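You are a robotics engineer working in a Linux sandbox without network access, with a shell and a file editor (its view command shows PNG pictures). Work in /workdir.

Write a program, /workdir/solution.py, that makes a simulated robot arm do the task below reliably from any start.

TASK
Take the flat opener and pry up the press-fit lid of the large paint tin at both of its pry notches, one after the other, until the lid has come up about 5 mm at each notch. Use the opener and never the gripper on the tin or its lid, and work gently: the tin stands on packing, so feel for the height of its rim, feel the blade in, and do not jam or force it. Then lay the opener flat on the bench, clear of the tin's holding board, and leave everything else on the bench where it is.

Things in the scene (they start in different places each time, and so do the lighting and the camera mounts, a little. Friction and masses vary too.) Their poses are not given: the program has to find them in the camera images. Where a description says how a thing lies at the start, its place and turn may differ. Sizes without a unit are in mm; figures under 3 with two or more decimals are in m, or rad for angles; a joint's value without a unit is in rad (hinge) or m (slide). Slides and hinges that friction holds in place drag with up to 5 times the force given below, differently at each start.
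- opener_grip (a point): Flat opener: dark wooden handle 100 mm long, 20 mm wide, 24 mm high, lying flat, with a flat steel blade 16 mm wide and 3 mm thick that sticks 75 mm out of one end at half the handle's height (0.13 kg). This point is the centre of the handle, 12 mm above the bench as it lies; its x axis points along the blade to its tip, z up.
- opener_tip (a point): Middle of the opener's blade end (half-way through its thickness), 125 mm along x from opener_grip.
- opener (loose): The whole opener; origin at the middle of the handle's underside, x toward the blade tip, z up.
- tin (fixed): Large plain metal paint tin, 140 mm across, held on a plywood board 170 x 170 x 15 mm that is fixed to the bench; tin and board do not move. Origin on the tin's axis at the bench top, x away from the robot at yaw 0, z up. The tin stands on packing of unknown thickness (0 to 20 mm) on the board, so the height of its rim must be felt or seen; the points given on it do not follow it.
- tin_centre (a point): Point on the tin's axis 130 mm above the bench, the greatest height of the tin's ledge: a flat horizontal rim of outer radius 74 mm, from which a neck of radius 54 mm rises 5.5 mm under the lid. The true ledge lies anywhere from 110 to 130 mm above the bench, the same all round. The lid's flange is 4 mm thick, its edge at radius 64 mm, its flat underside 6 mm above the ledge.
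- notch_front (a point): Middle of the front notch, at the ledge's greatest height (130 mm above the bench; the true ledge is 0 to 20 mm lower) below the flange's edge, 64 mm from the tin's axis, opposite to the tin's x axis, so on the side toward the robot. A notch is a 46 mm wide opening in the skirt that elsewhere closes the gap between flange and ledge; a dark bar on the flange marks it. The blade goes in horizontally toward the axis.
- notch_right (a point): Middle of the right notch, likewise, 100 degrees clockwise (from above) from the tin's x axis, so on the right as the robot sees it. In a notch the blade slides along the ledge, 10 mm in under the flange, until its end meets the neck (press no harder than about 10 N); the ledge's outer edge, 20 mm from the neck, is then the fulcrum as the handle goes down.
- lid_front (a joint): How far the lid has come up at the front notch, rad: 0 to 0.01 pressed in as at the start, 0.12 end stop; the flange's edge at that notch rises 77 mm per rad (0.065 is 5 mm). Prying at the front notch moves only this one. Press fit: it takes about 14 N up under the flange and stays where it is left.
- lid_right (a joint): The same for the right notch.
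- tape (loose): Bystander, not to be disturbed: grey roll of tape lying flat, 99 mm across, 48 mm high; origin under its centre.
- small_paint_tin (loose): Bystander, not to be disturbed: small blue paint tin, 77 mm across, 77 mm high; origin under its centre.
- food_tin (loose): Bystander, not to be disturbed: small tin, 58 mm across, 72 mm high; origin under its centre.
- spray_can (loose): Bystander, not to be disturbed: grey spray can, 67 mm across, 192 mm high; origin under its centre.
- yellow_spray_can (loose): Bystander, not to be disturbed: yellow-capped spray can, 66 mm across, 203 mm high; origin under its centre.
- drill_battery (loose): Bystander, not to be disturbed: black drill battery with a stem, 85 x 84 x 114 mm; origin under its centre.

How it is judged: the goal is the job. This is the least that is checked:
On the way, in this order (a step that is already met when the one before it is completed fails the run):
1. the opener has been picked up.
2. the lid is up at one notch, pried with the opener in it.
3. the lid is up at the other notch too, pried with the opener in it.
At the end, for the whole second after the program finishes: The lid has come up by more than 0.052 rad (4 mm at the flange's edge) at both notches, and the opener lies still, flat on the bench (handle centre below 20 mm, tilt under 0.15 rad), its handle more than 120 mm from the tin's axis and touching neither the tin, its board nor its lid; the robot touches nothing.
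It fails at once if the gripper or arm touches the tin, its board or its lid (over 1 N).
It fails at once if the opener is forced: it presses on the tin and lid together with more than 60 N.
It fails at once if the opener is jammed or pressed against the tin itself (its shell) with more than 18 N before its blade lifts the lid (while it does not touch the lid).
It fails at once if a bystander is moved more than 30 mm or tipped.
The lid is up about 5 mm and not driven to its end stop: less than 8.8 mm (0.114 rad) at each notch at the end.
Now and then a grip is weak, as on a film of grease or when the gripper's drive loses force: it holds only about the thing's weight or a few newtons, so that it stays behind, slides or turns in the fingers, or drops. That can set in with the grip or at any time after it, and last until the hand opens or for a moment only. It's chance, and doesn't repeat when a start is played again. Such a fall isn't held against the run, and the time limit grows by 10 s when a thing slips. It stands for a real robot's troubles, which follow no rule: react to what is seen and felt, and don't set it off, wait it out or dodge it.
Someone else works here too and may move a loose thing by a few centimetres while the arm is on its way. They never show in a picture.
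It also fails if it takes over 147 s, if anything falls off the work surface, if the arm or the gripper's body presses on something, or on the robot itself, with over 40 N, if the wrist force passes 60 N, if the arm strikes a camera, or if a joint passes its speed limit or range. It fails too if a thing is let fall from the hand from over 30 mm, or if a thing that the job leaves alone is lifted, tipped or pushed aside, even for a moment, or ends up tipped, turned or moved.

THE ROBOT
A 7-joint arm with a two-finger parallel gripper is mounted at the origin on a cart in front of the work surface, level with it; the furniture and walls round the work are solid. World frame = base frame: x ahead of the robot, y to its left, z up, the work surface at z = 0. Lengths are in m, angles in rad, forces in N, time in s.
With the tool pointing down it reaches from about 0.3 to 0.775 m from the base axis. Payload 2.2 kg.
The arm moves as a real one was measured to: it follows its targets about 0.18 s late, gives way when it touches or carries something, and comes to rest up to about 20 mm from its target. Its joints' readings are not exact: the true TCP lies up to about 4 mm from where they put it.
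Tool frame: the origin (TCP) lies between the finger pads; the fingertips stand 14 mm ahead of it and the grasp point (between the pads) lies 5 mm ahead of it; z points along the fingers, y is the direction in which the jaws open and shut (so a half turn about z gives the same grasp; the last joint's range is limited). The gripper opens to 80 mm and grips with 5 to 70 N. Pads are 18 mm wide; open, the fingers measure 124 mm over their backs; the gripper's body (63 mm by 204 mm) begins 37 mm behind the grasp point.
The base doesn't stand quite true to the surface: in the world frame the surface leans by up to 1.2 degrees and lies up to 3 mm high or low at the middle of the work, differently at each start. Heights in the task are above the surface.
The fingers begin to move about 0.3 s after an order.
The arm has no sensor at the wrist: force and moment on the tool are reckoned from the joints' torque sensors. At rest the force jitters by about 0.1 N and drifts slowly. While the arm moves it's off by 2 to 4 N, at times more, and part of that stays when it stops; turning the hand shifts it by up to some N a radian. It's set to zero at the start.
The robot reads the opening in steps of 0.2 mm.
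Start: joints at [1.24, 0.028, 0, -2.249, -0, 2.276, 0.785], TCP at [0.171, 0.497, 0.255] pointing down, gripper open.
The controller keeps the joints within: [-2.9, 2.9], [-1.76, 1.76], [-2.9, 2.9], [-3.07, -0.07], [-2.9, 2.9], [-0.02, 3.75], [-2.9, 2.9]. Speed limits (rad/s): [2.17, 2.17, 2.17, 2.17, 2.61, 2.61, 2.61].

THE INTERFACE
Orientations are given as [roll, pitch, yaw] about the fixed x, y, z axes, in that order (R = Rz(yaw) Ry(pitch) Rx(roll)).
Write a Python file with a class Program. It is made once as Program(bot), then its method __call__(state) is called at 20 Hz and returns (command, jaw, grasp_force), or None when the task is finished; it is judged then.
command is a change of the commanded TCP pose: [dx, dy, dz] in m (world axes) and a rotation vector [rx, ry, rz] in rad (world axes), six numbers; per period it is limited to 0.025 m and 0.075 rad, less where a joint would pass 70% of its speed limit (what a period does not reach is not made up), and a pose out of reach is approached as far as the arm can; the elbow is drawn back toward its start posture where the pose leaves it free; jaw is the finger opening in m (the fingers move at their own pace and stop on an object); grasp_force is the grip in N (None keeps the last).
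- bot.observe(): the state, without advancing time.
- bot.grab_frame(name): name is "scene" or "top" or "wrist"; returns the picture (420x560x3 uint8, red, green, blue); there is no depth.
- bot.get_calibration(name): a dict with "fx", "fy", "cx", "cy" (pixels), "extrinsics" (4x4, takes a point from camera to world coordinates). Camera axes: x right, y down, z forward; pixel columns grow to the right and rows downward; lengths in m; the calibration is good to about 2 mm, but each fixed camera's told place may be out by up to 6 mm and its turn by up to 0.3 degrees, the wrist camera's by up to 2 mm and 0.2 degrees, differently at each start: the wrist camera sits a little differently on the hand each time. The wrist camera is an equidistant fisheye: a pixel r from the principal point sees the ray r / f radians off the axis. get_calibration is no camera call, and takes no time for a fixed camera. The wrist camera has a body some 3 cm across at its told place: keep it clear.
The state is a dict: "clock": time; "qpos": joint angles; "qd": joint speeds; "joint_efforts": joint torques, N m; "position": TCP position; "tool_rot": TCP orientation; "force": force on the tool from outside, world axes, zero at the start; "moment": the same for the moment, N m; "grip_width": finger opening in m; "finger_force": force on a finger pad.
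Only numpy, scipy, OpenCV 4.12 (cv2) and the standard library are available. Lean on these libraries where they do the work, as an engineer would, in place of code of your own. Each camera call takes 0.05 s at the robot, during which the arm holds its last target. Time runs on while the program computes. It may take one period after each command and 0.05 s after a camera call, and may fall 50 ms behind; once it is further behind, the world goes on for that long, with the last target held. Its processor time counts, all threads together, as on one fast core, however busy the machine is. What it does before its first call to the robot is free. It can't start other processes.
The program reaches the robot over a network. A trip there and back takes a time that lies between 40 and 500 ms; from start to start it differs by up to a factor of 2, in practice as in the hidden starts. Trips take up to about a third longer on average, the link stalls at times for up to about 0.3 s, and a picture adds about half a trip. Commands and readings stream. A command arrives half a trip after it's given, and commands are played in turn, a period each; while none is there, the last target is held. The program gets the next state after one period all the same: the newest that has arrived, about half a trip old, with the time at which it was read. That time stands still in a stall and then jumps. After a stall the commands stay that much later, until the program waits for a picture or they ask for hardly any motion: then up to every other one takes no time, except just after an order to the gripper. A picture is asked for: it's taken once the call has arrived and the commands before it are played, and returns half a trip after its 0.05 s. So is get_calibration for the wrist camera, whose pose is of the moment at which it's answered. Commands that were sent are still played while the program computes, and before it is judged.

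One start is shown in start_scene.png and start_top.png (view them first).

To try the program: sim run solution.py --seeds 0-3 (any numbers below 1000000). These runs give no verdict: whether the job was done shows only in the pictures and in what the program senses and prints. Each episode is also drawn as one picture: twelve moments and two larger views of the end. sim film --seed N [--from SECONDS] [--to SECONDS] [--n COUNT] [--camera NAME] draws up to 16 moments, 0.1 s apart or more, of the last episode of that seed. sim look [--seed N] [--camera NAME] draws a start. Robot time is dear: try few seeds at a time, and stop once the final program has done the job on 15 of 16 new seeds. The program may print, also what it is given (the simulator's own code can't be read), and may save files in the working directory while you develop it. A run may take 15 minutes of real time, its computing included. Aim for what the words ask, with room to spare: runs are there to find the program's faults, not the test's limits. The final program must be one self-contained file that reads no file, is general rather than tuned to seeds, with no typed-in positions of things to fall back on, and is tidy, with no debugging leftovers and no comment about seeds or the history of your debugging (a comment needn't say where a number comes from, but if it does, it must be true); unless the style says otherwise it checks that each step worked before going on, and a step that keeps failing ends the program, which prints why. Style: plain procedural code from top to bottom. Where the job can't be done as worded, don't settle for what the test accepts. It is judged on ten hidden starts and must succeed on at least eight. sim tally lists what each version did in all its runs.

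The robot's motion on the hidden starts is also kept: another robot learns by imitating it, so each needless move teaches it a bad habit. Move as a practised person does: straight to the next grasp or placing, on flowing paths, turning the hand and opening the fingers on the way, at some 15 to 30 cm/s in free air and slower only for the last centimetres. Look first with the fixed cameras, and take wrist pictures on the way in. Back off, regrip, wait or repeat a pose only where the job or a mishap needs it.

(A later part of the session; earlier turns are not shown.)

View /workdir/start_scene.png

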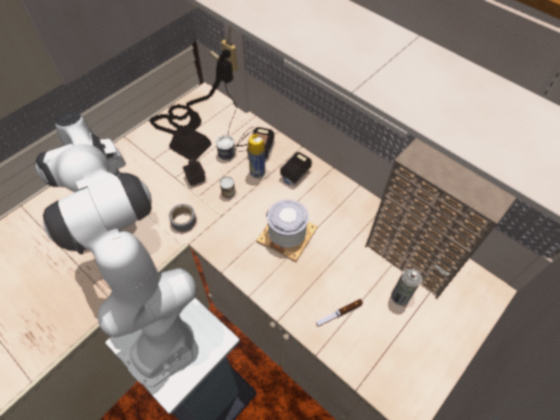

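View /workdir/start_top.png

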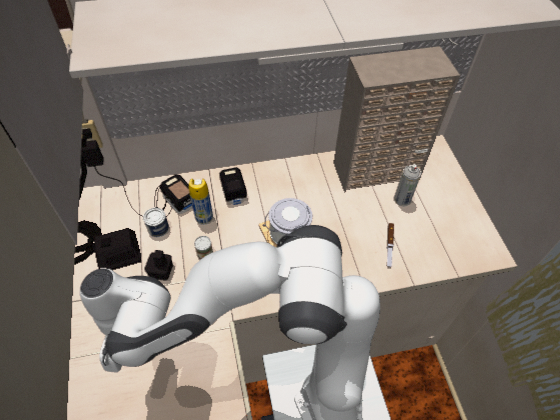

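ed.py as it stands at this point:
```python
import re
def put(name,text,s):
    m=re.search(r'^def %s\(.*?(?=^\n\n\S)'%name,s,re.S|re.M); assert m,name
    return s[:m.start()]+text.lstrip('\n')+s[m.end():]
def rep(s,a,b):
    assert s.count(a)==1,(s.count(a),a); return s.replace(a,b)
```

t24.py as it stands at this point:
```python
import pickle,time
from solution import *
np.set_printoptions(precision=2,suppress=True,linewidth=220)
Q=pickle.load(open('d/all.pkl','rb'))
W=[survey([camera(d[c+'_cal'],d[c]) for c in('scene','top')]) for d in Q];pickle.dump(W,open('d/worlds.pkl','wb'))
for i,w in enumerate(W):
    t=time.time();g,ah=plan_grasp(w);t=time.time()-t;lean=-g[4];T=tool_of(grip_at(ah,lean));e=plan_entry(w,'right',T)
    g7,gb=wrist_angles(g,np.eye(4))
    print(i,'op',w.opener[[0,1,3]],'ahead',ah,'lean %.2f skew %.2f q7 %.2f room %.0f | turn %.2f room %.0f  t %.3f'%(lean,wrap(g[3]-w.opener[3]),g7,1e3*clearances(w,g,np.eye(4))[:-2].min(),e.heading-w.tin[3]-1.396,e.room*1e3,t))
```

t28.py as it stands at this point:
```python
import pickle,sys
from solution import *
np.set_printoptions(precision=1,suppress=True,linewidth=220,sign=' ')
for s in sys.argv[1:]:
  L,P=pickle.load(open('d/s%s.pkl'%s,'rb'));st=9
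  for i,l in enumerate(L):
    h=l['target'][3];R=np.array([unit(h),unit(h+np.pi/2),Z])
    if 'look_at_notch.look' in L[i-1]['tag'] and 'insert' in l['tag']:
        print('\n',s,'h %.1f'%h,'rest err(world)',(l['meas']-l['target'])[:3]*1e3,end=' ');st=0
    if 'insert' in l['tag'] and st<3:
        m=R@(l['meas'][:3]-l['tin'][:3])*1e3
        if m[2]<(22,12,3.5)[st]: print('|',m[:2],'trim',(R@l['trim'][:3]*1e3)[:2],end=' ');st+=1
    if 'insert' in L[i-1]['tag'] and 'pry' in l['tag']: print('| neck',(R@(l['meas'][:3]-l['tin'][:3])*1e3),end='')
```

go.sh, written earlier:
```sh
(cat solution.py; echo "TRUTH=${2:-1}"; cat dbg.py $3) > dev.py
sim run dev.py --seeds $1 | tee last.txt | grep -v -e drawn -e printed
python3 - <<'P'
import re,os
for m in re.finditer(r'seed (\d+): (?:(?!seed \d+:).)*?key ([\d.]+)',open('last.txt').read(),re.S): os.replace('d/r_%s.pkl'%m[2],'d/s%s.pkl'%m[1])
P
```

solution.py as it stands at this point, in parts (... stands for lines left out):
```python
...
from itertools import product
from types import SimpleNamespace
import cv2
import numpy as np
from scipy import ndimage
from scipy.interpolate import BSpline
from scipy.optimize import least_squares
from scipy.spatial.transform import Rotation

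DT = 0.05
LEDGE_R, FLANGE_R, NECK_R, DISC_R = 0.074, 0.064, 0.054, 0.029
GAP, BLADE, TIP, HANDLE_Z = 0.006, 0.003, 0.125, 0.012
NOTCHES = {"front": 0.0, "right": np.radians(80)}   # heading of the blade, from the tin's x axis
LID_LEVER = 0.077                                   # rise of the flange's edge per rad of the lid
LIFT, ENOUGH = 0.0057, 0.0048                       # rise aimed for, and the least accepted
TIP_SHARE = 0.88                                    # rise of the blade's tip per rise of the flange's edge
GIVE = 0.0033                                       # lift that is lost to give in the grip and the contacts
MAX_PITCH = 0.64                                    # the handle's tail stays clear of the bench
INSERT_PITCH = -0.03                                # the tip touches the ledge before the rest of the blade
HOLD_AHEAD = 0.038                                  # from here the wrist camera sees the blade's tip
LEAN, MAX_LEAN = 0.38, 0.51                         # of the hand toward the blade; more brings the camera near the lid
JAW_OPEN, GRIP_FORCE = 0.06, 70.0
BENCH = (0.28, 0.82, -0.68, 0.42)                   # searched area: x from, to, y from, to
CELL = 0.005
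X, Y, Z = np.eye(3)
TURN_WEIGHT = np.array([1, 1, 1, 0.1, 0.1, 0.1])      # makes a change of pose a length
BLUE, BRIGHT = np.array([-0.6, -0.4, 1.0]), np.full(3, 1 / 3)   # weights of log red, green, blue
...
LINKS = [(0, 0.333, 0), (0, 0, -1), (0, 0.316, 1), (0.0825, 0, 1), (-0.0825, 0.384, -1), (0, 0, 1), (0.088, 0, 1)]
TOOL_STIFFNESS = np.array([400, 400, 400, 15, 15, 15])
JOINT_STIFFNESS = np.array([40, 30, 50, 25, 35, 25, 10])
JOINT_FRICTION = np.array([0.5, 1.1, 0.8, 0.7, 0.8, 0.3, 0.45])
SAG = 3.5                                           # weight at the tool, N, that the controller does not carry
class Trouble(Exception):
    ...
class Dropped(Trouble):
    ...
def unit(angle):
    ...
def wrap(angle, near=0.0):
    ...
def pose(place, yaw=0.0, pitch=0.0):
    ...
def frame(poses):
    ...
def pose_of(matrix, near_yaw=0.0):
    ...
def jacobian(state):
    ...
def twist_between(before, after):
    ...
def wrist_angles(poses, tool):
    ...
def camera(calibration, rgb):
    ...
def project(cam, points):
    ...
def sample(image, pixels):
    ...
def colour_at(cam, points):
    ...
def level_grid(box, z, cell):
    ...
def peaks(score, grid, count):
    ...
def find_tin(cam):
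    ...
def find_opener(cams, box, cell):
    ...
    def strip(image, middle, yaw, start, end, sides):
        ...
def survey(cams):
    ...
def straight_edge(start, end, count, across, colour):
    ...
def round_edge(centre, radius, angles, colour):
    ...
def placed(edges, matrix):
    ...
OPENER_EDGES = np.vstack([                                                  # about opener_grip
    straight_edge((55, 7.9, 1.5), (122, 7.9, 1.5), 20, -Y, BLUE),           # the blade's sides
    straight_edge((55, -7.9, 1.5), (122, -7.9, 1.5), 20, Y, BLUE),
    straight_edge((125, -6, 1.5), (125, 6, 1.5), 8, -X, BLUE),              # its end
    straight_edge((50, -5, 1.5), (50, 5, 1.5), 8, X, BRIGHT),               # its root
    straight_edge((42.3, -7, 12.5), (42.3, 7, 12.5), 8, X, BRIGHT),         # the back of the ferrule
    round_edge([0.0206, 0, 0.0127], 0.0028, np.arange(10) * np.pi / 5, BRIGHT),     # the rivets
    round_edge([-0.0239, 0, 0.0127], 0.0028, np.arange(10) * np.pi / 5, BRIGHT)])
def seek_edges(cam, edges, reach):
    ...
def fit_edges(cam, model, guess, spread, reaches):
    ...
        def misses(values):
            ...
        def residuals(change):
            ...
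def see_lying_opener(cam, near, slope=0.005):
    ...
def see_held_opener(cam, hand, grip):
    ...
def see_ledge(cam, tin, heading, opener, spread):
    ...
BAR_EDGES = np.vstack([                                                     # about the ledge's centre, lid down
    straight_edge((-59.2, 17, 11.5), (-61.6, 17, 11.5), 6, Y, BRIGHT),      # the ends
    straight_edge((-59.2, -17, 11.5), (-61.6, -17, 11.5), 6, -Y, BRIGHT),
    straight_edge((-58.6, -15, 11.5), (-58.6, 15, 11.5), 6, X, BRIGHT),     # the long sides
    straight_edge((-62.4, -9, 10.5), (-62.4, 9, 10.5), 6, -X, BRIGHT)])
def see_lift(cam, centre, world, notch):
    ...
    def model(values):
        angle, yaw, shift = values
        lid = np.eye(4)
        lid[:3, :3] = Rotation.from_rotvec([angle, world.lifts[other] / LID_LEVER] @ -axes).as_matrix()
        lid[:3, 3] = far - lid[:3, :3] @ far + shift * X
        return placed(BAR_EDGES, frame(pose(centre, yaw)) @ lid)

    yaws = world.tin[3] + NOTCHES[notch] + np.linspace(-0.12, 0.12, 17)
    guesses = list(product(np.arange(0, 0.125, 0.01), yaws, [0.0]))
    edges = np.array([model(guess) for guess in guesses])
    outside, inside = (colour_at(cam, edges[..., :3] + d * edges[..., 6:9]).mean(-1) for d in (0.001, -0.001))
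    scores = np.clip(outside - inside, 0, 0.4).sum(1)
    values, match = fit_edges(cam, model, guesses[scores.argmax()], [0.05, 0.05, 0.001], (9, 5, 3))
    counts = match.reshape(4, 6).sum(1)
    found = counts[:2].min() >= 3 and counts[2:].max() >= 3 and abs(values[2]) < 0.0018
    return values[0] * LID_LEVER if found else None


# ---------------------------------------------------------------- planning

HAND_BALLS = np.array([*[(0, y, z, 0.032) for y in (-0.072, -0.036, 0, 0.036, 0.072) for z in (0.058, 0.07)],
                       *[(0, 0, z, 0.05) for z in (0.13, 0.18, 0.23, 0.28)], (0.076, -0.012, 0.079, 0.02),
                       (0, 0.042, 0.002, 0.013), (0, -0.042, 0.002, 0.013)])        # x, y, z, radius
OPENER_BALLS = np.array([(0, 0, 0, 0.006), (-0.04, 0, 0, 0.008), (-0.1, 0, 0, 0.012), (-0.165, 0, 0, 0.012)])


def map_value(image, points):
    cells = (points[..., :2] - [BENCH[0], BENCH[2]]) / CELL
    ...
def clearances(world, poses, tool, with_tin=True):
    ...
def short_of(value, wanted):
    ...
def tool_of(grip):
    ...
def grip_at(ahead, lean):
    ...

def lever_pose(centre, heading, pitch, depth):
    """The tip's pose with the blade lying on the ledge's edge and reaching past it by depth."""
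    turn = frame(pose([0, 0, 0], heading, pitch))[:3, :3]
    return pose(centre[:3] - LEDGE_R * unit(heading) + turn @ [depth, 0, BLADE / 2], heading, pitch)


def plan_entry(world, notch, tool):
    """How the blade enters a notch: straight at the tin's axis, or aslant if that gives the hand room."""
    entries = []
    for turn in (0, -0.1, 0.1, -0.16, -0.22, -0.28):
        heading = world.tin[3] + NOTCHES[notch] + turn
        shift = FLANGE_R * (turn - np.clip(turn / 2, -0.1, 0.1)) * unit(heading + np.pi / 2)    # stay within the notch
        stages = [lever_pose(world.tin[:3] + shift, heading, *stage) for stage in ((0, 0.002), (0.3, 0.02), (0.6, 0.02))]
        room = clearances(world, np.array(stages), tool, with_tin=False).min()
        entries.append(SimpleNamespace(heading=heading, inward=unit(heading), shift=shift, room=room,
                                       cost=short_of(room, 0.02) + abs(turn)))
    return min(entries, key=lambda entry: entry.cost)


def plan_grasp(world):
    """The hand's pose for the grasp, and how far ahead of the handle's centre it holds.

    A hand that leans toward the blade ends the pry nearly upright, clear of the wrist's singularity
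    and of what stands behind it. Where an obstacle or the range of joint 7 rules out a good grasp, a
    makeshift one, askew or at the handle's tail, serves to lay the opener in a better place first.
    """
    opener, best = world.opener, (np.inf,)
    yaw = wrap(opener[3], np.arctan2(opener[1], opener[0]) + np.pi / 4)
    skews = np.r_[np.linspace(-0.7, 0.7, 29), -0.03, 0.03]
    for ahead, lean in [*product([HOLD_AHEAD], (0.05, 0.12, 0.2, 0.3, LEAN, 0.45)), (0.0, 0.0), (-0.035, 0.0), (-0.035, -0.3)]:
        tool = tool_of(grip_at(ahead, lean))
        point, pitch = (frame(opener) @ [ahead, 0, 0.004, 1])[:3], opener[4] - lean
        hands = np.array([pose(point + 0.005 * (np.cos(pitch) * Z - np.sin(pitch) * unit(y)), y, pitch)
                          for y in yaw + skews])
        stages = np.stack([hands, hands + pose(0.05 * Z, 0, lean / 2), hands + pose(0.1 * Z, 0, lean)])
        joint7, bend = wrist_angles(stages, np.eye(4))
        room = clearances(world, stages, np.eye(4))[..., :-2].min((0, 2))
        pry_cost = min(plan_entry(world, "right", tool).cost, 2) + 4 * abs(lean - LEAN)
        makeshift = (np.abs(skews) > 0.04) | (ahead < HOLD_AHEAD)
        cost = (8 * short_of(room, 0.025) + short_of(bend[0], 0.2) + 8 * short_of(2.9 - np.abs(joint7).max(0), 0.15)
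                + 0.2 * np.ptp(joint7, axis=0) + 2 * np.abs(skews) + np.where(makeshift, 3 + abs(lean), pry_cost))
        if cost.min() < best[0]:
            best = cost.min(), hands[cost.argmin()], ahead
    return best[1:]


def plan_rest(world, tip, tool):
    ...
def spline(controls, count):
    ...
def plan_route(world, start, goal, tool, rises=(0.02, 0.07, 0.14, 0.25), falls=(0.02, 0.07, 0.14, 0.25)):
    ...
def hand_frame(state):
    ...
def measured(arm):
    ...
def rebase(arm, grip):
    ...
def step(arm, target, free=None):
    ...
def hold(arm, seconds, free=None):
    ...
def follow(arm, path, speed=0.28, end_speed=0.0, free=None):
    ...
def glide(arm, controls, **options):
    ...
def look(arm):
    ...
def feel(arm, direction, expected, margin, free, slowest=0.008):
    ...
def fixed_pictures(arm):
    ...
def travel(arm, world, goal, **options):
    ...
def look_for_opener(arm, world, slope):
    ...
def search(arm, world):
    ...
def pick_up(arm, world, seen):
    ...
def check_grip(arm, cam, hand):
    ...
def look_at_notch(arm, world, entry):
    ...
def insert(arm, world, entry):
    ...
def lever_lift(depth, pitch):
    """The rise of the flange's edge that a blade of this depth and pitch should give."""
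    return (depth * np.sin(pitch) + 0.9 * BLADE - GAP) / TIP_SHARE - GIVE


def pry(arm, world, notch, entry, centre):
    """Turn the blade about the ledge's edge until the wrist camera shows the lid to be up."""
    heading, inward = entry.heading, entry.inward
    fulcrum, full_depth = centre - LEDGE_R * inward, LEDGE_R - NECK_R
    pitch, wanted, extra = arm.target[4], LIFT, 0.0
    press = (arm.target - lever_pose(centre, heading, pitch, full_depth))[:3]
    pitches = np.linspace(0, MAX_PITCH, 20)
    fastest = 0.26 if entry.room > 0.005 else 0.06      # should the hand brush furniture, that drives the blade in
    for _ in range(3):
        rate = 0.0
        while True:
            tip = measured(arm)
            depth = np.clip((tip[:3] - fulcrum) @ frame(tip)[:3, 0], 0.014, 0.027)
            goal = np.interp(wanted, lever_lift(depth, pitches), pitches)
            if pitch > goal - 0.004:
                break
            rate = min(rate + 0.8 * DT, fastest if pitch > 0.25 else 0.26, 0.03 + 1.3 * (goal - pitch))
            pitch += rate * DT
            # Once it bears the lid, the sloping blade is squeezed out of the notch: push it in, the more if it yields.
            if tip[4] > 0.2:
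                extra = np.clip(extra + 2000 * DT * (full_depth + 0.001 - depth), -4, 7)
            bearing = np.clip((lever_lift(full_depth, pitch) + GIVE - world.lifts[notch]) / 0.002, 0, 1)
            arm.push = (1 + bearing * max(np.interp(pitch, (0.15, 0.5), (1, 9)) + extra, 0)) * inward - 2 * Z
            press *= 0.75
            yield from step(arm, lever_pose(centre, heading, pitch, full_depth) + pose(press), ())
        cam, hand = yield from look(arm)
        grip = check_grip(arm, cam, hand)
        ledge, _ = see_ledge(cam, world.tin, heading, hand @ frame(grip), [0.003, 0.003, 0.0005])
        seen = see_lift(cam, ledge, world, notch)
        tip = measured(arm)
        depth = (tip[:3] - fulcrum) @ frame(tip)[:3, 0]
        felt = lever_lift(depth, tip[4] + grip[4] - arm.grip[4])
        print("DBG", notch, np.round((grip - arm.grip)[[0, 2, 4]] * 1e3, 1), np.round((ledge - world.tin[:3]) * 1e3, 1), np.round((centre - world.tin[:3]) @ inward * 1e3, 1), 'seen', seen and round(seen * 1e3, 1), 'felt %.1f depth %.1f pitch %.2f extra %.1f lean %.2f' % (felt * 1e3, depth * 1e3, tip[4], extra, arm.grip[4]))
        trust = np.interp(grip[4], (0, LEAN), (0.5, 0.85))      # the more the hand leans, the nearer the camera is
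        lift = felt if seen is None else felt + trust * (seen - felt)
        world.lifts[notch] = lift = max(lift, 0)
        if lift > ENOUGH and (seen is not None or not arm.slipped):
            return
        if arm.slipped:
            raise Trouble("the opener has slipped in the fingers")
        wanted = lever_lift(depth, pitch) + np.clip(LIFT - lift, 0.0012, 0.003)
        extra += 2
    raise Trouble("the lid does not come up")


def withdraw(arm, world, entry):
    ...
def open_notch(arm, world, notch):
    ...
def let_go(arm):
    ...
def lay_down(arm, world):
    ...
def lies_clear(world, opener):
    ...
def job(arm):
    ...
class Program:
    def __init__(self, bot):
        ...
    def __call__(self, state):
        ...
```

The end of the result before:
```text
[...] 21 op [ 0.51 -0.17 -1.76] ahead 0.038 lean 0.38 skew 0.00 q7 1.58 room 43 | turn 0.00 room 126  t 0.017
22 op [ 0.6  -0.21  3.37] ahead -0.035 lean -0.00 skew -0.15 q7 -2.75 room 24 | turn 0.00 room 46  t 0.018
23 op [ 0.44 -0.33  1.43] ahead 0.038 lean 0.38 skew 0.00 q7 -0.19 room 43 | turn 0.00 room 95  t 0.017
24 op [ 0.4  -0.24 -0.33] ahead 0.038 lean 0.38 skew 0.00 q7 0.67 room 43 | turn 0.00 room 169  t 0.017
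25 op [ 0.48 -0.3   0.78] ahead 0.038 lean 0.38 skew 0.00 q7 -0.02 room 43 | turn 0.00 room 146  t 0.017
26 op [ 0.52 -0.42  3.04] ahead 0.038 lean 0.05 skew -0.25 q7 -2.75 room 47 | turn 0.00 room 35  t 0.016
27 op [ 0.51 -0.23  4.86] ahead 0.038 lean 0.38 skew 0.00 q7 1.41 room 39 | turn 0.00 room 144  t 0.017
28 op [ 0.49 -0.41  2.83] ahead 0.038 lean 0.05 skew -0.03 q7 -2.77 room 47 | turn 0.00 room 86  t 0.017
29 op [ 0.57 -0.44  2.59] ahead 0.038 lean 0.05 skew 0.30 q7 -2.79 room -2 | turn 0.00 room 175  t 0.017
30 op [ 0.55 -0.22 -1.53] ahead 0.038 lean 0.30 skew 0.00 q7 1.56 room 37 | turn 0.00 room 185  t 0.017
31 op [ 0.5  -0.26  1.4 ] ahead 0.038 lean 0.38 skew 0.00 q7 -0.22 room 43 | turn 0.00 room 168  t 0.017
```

```bash
cd /workdir && python3 - <<'E'
import pickle
from solution import *
np.set_printoptions(precision=0,suppress=True,linewidth=220)
W=pickle.load(open('d/worlds.pkl','rb'))
for i in (2,16):
  w=W[i];print(w.tin*1e3)
  G=level_grid(BENCH,0,CELL);m=w.to_tall<-.012;P=G[m];P=P[P[:,1]>-.33];print(P[:,0].min(),P[:,1].max())
  for lean in (.38,.45):
    T=tool_of(grip_at(.038,lean))
    for lim in (.1,.13):
      r=[]
      for turn in (-.4,-.34,-.28,-.22,-.16,-.1,0,.1,.16,.22,.28):
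        h=w.tin[3]+1.396+turn;sh=.064*(turn-np.clip(turn,-lim,lim))*unit(h+np.pi/2)
        r.append(clearances(w,np.array([lever_pose(w.tin[:3]+sh,h,*s) for s in ((0,.002),(.3,.02),(.6,.02))]),T,False).min())
      print(i,lean,lim,np.array(r)*1e3)
E
```

```text
[658. -89. 116. -90.   0.   0.]
0.7200000000000004 -0.2699999999999997
2 0.38 0.1 [ 27.  22.  17.  13.   8.   4. -10. -20. -19. -17. -14.]
2 0.38 0.13 [ 29.  24.  19.  14.  10.   4. -10. -20. -20. -17. -14.]
2 0.45 0.1 [ 26.  21.  16.  13.   8.   4.  -9. -16. -15. -12.  -9.]
2 0.45 0.13 [ 28.  23.  18.  14.  10.   4.  -9. -16. -15. -12.  -9.]
[666. -82. 112. 110.   0.   0.]
0.7200000000000004 -0.2749999999999997
16 0.38 0.1 [ -3.  -8. -11. -13. -13. -11.  -7. -18. -26. -34. -42.]
16 0.38 0.13 [ -2.  -6.  -9. -11. -12. -11.  -7. -18. -28. -36. -43.]
16 0.45 0.1 [ -3.  -7.  -9.  -9.  -9.  -7.  -2. -14. -20. -26. -31.]
16 0.45 0.13 [ -1.  -5.  -7.  -8.  -8.  -7.  -2. -14. -22. -27. -32.]
```

```bash
cd /workdir && python3 - <<'E'
import pickle
from solution import *
np.set_printoptions(precision=0,suppress=True,linewidth=220)
W=pickle.load(open('d/worlds.pkl','rb'));G=level_grid(BENCH,0,CELL)
for i in range(0,32,2):
  w=W[i];m=w.to_tall<-.012;P=G[m];P=P[(P[:,1]>-.36)&(P[:,1]<-.1)]
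  print(i,[ '%d'%(1e3*P[abs(P[:,1]-y)<.002,0].min()) if (abs(P[:,1]-y)<.002).any() else '-' for y in np.arange(-.25,-.355,-.01)])
w=W[16];T=tool_of(grip_at(.038,.38))
for turn in (-.28,0,.06):
  h=w.tin[3]+1.396+turn;sh=.064*(turn-np.clip(turn,-.12,.12))*unit(h+np.pi/2)
  print(turn,clearances(w,np.array([lever_pose(w.tin[:3]+sh,h,*s) for s in ((0,.002),(.3,.02),(.6,.02))]),T,False)*1e3)
L,P=pickle.load(open('d/s16.pkl','rb'))
for l in L[::3]:
    if 'pry' in l['tag'] and l['clock']<28:
        h=l['target'][3];R=np.array([unit(h),unit(h+np.pi/2),Z]);H=hand_frame(l)
        print('%.2f'%l['clock'],'th %.3f %.3f'%(l['meas'][4],l['target'][4]),R@(l['meas'][:3]-l['tin'][:3])*1e3,'F',R@l['force'],'M*10',10*R@l['moment'],H[:3,3]*1e3,clearances(w,pose_of(H),np.eye(4),False)[[0,1,2,3,10,11,12,13]]*1e3)
E
```

```text
0 ['-', '-', '720', '720', '720', '720', '720', '720', '720', '720', '720']
2 ['-', '-', '720', '720', '720', '720', '720', '720', '720', '730', '750']
4 ['-', '-', '725', '725', '725', '725', '725', '725', '725', '725', '725']
6 ['-', '-', '720', '720', '720', '720', '720', '720', '720', '720', '720']
8 ['-', '-', '725', '725', '725', '725', '725', '725', '725', '725', '725']
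10 ['-', '-', '720', '720', '720', '720', '720', '720', '720', '720', '720']
12 ['-', '-', '720', '720', '720', '720', '720', '720', '720', '720', '720']
14 ['-', '720', '720', '720', '720', '720', '720', '720', '720', '725', '725']
16 ['-', '-', '-', '720', '720', '720', '720', '720', '720', '720', '720']
18 ['-', '725', '720', '720', '720', '720', '720', '720', '720', '720', '720']
20 ['-', '-', '-', '725', '725', '725', '725', '725', '725', '725', '725']
22 ['-', '-', '715', '715', '715', '715', '715', '715', '715', '715', '715']
24 ['-', '715', '710', '710', '710', '710', '710', '710', '710', '710', '710']
26 ['-', '780', '710', '710', '710', '710', '710', '710', '710', '710', '710']
28 ['-', '725', '725', '725', '720', '720', '720', '720', '720', '720', '720']
30 ['-', '-', '725', '725', '725', '725', '725', '725', '725', '725', '725']
-0.28 [[ -3.  -0.  28.  30.  62.  64.  97.  98. 133. 134.  54.  64.  75.  88. 107. 119.  95.  79.  94.]
 [ -2.  -2.  29.  29.  63.  63.  98.  98. 133. 133.  46.  48.  49.  51. 107. 130. 104.  79.  89.]
 [ -9. -10.  25.  24.  60.  60.  96.  95. 132. 131.  41.  41.  43.  45.  93. 128. 105.  81.  83.]]
0 [[  6.  11.  15.  19.  38.  41.  68.  71. 101. 103.  39.  54.  70.  86. 108. 114.  79.  41.  42.]
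 [  7.   8.  16.  17.  39.  40.  69.  69. 102. 102.  25.  27.  30.  33. 108. 129.  94.  50.  40.]
 [ -4.  -7.   6.   4.  32.  31.  64.  63.  98.  97.   7.   3.   1.   1.  90. 126.  95.  55.  39.]]
0.06 [[ 10.  15.  13.  18.  32.  36.  60.  63.  92.  94.  35.  51.  68.  85. 107. 112.  75.  32.  28.]
 [ 11.  12.  14.  15.  33.  34.  61.  61.  93.  93.  19.  22.  26.  29. 108. 127.  91.  42.  28.]
 [ -0.  -3.   4.   1.  25.  23.  55.  54.  88.  87.  -2.  -7. -10. -10.  89. 124.  93.  49.  28.]]
19.59 th -0.033 -0.024 [-52.  -3.   2.] F [-3. -1.  5.] M*10 [-3.  3. -2.] [ 663. -230.  125.] [ 17.  22.  22.  27.  47.  64.  83. 101.]
19.80 th -0.035 0.000 [-52.  -3.   2.] F [-4. -1.  5.] M*10 [-4.  4. -1.] [ 663. -230.  125.] [ 17.  22.  22.  27.  47.  65.  83. 102.]
19.93 th -0.035 0.038 [-52.  -3.   2.] F [-4. -2.  5.] M*10 [-5.  5. -1.] [ 663. -230.  125.] [ 17.  22.  22.  27.  47.  65.  83. 102.]
20.09 th -0.036 0.077 [-52.  -3.   2.] F [-4. -2.  5.] M*10 [-6.  5.  1.] [ 662. -230.  125.] [ 17.  22.  23.  27.  48.  65.  84. 103.]
20.24 th -0.037 0.116 [-52.  -2.   2.] F [-5. -2.  5.] M*10 [-6.  6.  1.] [ 662. -230.  125.] [ 17.  22.  23.  27.  48.  66.  84. 103.]
20.35 th -0.037 0.155 [-52.  -2.   2.] F [-5. -2.  5.] M*10 [-7.  6.  1.] [ 662. -230.  125.] [ 17.  22.  23.  27.  48.  66.  84. 103.]
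20.49 th -0.037 0.194 [-52.  -2.   2.] F [-3. -2.  6.] M*10 [-6.  3.  1.] [ 662. -230.  125.] [ 17.  22.  23.  27.  48.  65.  84. 103.]
20.72 th 0.005 0.233 [-52.  -2.   3.] F [-1. -2.  5.] M*10 [-7.  1.  1.] [ 661. -231.  122.] [14. 18. 20. 24. 43. 59. 75. 92.]
20.82 th 0.034 0.272 [-52.  -2.   3.] F [-1. -0.  5.] M*10 [-3.  0. -1.] [ 661. -231.  120.] [12. 16. 18. 22. 40. 54. 69. 84.]
20.99 th 0.078 0.311 [-52.  -2.   4.] F [-1. -0.  6.] M*10 [-5.  3. -1.] [ 661. -231.  117.] [ 9. 13. 16. 19. 35. 47. 60. 73.]
21.15 th 0.120 0.350 [-52.  -2.   5.] F [-1.  1.  6.] M*10 [-2.  1. -2.] [ 661. -231.  114.] [ 7. 10. 14. 17. 31. 41. 52. 63.]
21.30 th 0.160 0.389 [-53.  -2.   5.] F [-1.  1.  6.] M*10 [-3.  3. -2.] [ 661. -231.  111.] [ 5.  8. 12. 14. 27. 36. 45. 54.]
21.45 th 0.198 0.396 [-53.  -2.   6.] F [-2.  1.  5.] M*10 [-2.  5. -2.] [ 661. -231.  108.] [ 3.  5. 10. 12. 24. 30. 38. 45.]
21.57 th 0.227 0.403 [-53.  -2.   6.] F [-3.  0.  6.] M*10 [-3.  8. -1.] [ 661. -231.  106.] [ 2.  4.  9. 10. 21. 27. 33. 39.]
21.66 th 0.250 0.409 [-53.  -2.   7.] F [-4.  0.  5.] M*10 [-3.  9. -1.] [ 661. -230.  104.] [ 1.  2.  8.  9. 19. 24. 29. 34.]
21.90 th 0.310 0.416 [-53.  -1.   8.] F [-5.  1.  4.] M*10 [-1. 10. -2.] [ 661. -230.  100.] [-2. -1.  5.  6. 14. 17. 19. 21.]
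22.04 th 0.343 0.423 [-53.  -1.   8.] F [-2.  5.  5.] M*10 [ 1. 20.  0.] [ 661. -229.   98.] [-3. -2.  5.  5. 12. 13. 14. 15.]
22.22 th 0.359 0.429 [-52.  -0.   9.] F [-3.  5.  5.] M*10 [ 1. 22.  0.] [ 661. -227.   97.] [-1. -1.  6.  6. 12. 12. 13. 13.]
22.33 th 0.365 0.436 [-51.  -0.   9.] F [-4.  5.  4.] M*10 [ 2. 23.  1.] [ 661. -226.   97.] [-1. -0.  6.  6. 12. 12. 12. 12.]
22.49 th 0.372 0.443 [-51.  -0.   9.] F [-5.  5.  3.] M*10 [ 4. 25. -0.] [ 662. -226.   97.] [ 0.  0.  6.  6. 12. 12. 12. 12.]
22.58 th 0.376 0.450 [-50.   0.  10.] F [-5.  5.  3.] M*10 [ 4. 26. -0.] [ 662. -225.   97.] [ 0.  0.  7.  7. 11. 11. 11. 11.]
22.74 th 0.383 0.456 [-50.   0.  10.] F [-5.  5.  3.] M*10 [ 4. 25.  1.] [ 662. -224.   96.] [ 1.  1.  7.  7. 11. 11. 11. 10.]
22.94 th 0.393 0.463 [-49.   0.  11.] F [-4.  6.  3.] M*10 [ 5. 25.  1.] [ 662. -223.   96.] [ 2.  2.  8.  7. 11. 11. 10. 10.]
23.07 th 0.399 0.463 [-48.   0.  11.] F [-4.  5.  4.] M*10 [ 4. 26.  2.] [ 662. -222.   96.] [ 2.  2.  8.  8. 11. 11. 10.  9.]
23.25 th 0.408 0.463 [-47.   0.  12.] F [-3.  5.  4.] M*10 [ 3. 27.  3.] [ 662. -221.   96.] [ 3.  3.  9.  8. 11. 10. 10.  9.]
```

```bash
cd /workdir && cat > e6.py <<'E'
from ed import *
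s=open('solution.py').read()
s=put('plan_entry','''
def plan_entry(world, notch, tool):
    """How the blade enters a notch: straight at the tin's axis, or aslant if that gives the hand room.

    The shift leads from the tin's axis to the point at which the blade aims.
    """
    entries = []
    for turn in (0, 0.1, *np.arange(-0.1, -0.55, -0.07)):
        heading = world.tin[3] + NOTCHES[notch] + turn
        aside = FLANGE_R * np.sin(turn - np.clip(turn, -0.11, 0.11))       # keeps the blade within the notch
        edge = max(abs(aside) - BLADE_WIDTH / 2, 0)
        shift = aside * unit(heading + np.pi / 2) + (FLANGE_R - np.sqrt(FLANGE_R ** 2 - edge ** 2)) * unit(heading)
        stages = [lever_pose(world.tin[:3] + shift, heading, *stage) for stage in ((0, 0.002), (0.3, 0.02), (0.6, 0.02))]
        room = clearances(world, np.array(stages), tool, with_tin=False).min()
        entries.append(SimpleNamespace(heading=heading, inward=unit(heading), shift=shift, room=room,
                                       cost=short_of(room, 0.02) + abs(turn)))
    return min(entries, key=lambda entry: entry.cost)
''',s)
s=rep(s,"GAP, BLADE, TIP, HANDLE_Z = 0.006, 0.003, 0.125, 0.012","GAP, BLADE, BLADE_WIDTH, TIP, HANDLE_Z = 0.006, 0.003, 0.016, 0.125, 0.012")
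s=rep(s,"(0.076, -0.012, 0.079, 0.02),\n","(0, -0.07, 0.13, 0.035),\n                       (0.076, -0.012, 0.079, 0.02),")
s=rep(s,"0.079, 0.02),                       (0, 0.042, 0.002, 0.013), (0, -0.042, 0.002, 0.013)])        # x, y, z, radius","0.079, 0.02), (0, 0.042, 0.002, 0.013), (0, -0.042, 0.002, 0.013)])")
s=rep(s,"HAND_BALLS = np","# Balls (x, y, z, radius) that cover the hand's body, the wrist, the camera and, last, the two open fingers.\nHAND_BALLS = np")
s=rep(s,'''    return (depth * np.sin(pitch) + 0.9 * BLADE - GAP) / TIP_SHARE - GIVE''','''    under_flange = depth * np.cos(pitch) - BLADE * np.sin(pitch) - (LEDGE_R - FLANGE_R)
    return (depth * np.sin(pitch) + BLADE * np.cos(pitch) - GAP) / (1 - under_flange / LID_LEVER) - GIVE''')
s=rep(s,"TIP_SHARE = 0.88                                    # rise of the blade's tip per rise of the flange's edge\n","")
s=rep(s,"GIVE = 0.0033 ","GIVE = 0.0026 ")
s=rep(s,"0.014, 0.027)","0.014, 0.03)")
open('solution.py','w').write(s)
E
python3 e6.py; python3 t24.py | awk '$(NF-4)!="0.00" || !/lean 0.38/'; python3 -c "
from solution import *
for d,p,t in ((19.7,.59,5.6),(21.9,.56,4.5),(19.4,.59,6.1),(21.5,.52,5.1),(19.5,.58,5.3),(21.2,.54,5.2),(21.4,.53,5.4),(29.1,.445,9.2),(21.7,.66,6.8),(18.9,.65,6.9),(21.8,.545,4.9),(20.5,.585,5.1),(18.6,.66,7.2),(22,.54,6.2),(19.9,.6,6)): print('%.1f'%(lever_lift(d/1e3,p)*1e3-t),end=' ')"; sh go.sh 16,0,29,10; python3 t28.py 16 0 29 10
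```

```text
0 op [ 0.49 -0.42  2.77] ahead 0.038 lean 0.05 skew 0.00 q7 -2.74 room 47 | turn 0.00 room 175  t 0.027
1 op [ 0.59 -0.26 -1.56] ahead 0.038 lean 0.30 skew -0.03 q7 1.64 room 11 | turn 0.00 room 116  t 0.023
2 op [ 0.47 -0.23 -0.92] ahead 0.038 lean 0.38 skew 0.00 q7 1.07 room 21 | turn -0.31 room 18  t 0.023
4 op [ 0.46 -0.26  1.91] ahead 0.038 lean 0.30 skew 0.00 q7 -0.09 room 24 | turn 0.00 room 79  t 0.024
9 op [ 0.6  -0.27 -1.74] ahead 0.038 lean 0.12 skew 0.00 q7 1.89 room 16 | turn 0.00 room 79  t 0.024
10 op [ 0.43 -0.4  -0.25] ahead 0.038 lean 0.20 skew 0.00 q7 0.41 room 20 | turn 0.00 room 177  t 0.024
15 op [ 0.53 -0.23  3.62] ahead 0.038 lean 0.05 skew 0.25 q7 2.62 room 47 | turn 0.00 room 97  t 0.023
16 op [ 0.4  -0.32  0.97] ahead 0.038 lean 0.38 skew 0.00 q7 -0.02 room 43 | turn -0.52 room 6  t 0.024
22 op [ 0.6  -0.21  3.37] ahead -0.035 lean -0.00 skew -0.15 q7 -2.75 room 24 | turn 0.00 room 45  t 0.024
26 op [ 0.52 -0.42  3.04] ahead 0.038 lean 0.05 skew -0.25 q7 -2.75 room 47 | turn 0.00 room 35  t 0.024
28 op [ 0.49 -0.41  2.83] ahead 0.038 lean 0.05 skew -0.03 q7 -2.77 room 47 | turn 0.00 room 81  t 0.024
29 op [ 0.57 -0.44  2.59] ahead 0.038 lean 0.05 skew 0.30 q7 -2.79 room -2 | turn 0.00 room 153  t 0.024
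30 op [ 0.55 -0.22 -1.53] ahead 0.038 lean 0.30 skew 0.00 q7 1.56 room 37 | turn 0.00 room 185  t 0.024
-0.3 1.9 -1.0 0.3 -0.2 0.4 0.1 -0.3 1.0 -1.3 1.2 0.7 -1.7 -0.1 -0.4 seed 16: ran (51.25 s, 0.38 s of it while the program computed)
  peaks (forces smoothed over 0.04 s; joint_speed as a share of its limit): {'wrist_N': 11.96, 'joint_speed': 0.51}; upsets: ['opener was moved 20 mm at 5.7 s']
    DBG right [ 0.4  0.6 -2.8] [-0.3  2.2  0.3] 4.0 seen None felt 5.5 depth 21.4 pitch 0.53 extra -0.1 lean 0.38
    DBG front [-0.2  0.1 -3.7] [0.4 3.8 0.6] 0.6 seen 5.3 felt 5.7 depth 21.8 pitch 0.53 extra -0.6 lean 0.38
    Done. The lid is up by 5.4 mm (front), 5.5 mm (right)
    done at 45.1 lag 14
    key 1.45361273
seed 0: ran (49.14 s, 0.34 s of it while the program computed)
  peaks (forces smoothed over 0.04 s; joint_speed as a share of its limit): {'wrist_N': 10.3, 'joint_speed': 0.6}
    DBG front [0.4 0.4 2.2] [-0.3  3.9 -0.1] -0.2 seen 5.4 felt 5.5 depth 21.0 pitch 0.54 extra -0.1 lean 0.31
    DBG right [-0.5 -1.4 14.2] [-0.6  2.6 -0.2] 2.3 seen 4.3 felt 5.7 depth 21.5 pitch 0.52 extra -0.5 lean 0.31
    DBG right [-0.2 -0.3  5. ] [-0.6  2.8  0. ] 2.3 seen 4.9 felt 6.7 depth 21.4 pitch 0.59 extra 0.5 lean 0.31
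    Done. The lid is up by 5.5 mm (front), 5.3 mm (right)
    done at 43.5 lag 11
    key 1.42337848
seed 29: ran (67.04 s, 0.42 s of it while the program computed)
  peaks (forces smoothed over 0.04 s; joint_speed as a share of its limit): {'wrist_N': 15.63, 'joint_speed': 0.69}
    At 26.3 s: the blade did not go in to the neck.
    DBG right [-0.5 -1.  12.9] [-0.8  2.4  0.8] 3.1 seen 6.2 felt 5.7 depth 21.2 pitch 0.54 extra -0.0 lean 0.48
    DBG front [ 1.7  0.9 13. ] [-1.1  3.4  0.8] 0.4 seen 6.3 felt 5.6 depth 19.0 pitch 0.63 extra 5.8 lean 0.49
    Done. The lid is up by 6.2 mm (front), 6.2 mm (right)
    done at 60.6 lag 11
    key 1.47441163
seed 10: ran (51.13 s, 0.35 s of it while the program computed)
  peaks (forces smoothed over 0.04 s; joint_speed as a share of its limit): {'wrist_N': 21.34, 'joint_speed': 0.7}
    DBG front [-0.3 -0.1 10.9] [-4.7  5.4 -0.2] 0.4 seen None felt 4.9 depth 18.0 pitch 0.64 extra 7.0 lean 0.06
    DBG right [-2.2 -2.5  4.5] [-1.4  3.5  0.2] 1.1 seen 3.7 felt 5.5 depth 21.7 pitch 0.51 extra -1.4 lean 0.07
    DBG right [-1.2 -2.2 19.6] [-1.7  4.5 -0.1] 1.1 seen 4.9 felt 6.8 depth 21.6 pitch 0.58 extra -1.0 lean 0.07
    Done. The lid is up by 4.9 mm (front), 5.7 mm (right)
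    done at 45.1 lag 10
    key 1.43255953
4 run
16 TRUTH front,right [5.2 6. ] [-0.1  4.3 -2.2] [-1.5  0.6] 115
0 TRUTH front,right [5.8 6.1] [-4.2  5.2 -1.7] [-1.4  1.7] 119
29 TRUTH front,right [7.1 5.7] [ 4.4 -0.5  3.9] [ 0.4 -0.3] 121
10 TRUTH front,right [7.9 6.2] [-3.   3.4 -1.4] [-1.4  1.4] 121

 16 h 1.0 rest err(world) [ 0.   0.5 -4.2] | [-65.5 -21.5] trim [-0.7 -1. ] | [-64.  -21.6] trim [-1.2 -1.6] | [-65.9 -21.7] trim [-1.6 -2.3] | neck [-50.  -25.5   2.6]
 16 h 0.1 rest err(world) [-0.9  1.4 -0.3] | [-72.9   1.3] trim [ 0.4 -0.4] | [-71.9   1.7] trim [ 0.6 -0.6] | [-72.4   2. ] trim [ 1.1 -1. ] | neck [-53.4   0.7   2.2]
 0 h -0.1 rest err(world) [-1.4  3.9  0.1] | [-71.8   2.6] trim [ 0.4 -0.6] | [-72.4   2.4] trim [ 0.6 -1. ] | [-72.7   1.9] trim [ 1.5 -1.7] | neck [-54.2   0.5   0.3]
 0 h 0.9 rest err(world) [ 0.2  1.3 -1. ] | [-66.  -13.1] trim [-0.5 -0.7] | [-67.4 -13. ] trim [-1.1 -1.4] | [-69.  -13.6] trim [-1.4 -2.9] | neck [-51.7 -19.6   1.8]
 29 h 1.4 rest err(world) [-4.2  0.8 -4.1] | [-67.2   3.8] trim [-0.5 -0.9] | [-65.6   3.1] trim [-1.4 -1.4] | [-67.8   1.5] trim [-2.1 -2.2] 
 29 h 1.3 rest err(world) [ 0.7  0.9 -1.8] | [-68.5   3.8] trim [-0.5 -0.8] | [-67.5   3.3] trim [-1.1 -1.3] | [-68.8   3.1] trim [-1.5 -2.3] | neck [-50.9  -2.2   3.2]
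 29 h -0.1 rest err(world) [-1.2  1.4 -1.9] | [-73.   -2.2] trim [ 0.3  0.3] | [-71.3  -2.4] trim [ 0.4  0.6] | [-72.5  -2.4] trim [ 1.   1.3] | neck [-53.6   3.2   1.4]
 10 h -0.3 rest err(world) [-4.   2.6 -3.6] | [-68.7  -2.7] trim [-0.1 -0.1] | [-70.8  -3. ] trim [-0.1  0.6] | [-71.4  -2.2] trim [ 0.4  1.6] | neck [-53.6   0.7   1. ]
 10 h 1.0 rest err(world) [-1.1  1.6 -3.9] | [-69.6   5.1] trim [-0.2 -0.5] | [-68.5   5.9] trim [-0.4 -1.4] | [-70.7   4.6] trim [-0.4 -3.3] | neck [-52.9  -2.5   1. ]
```

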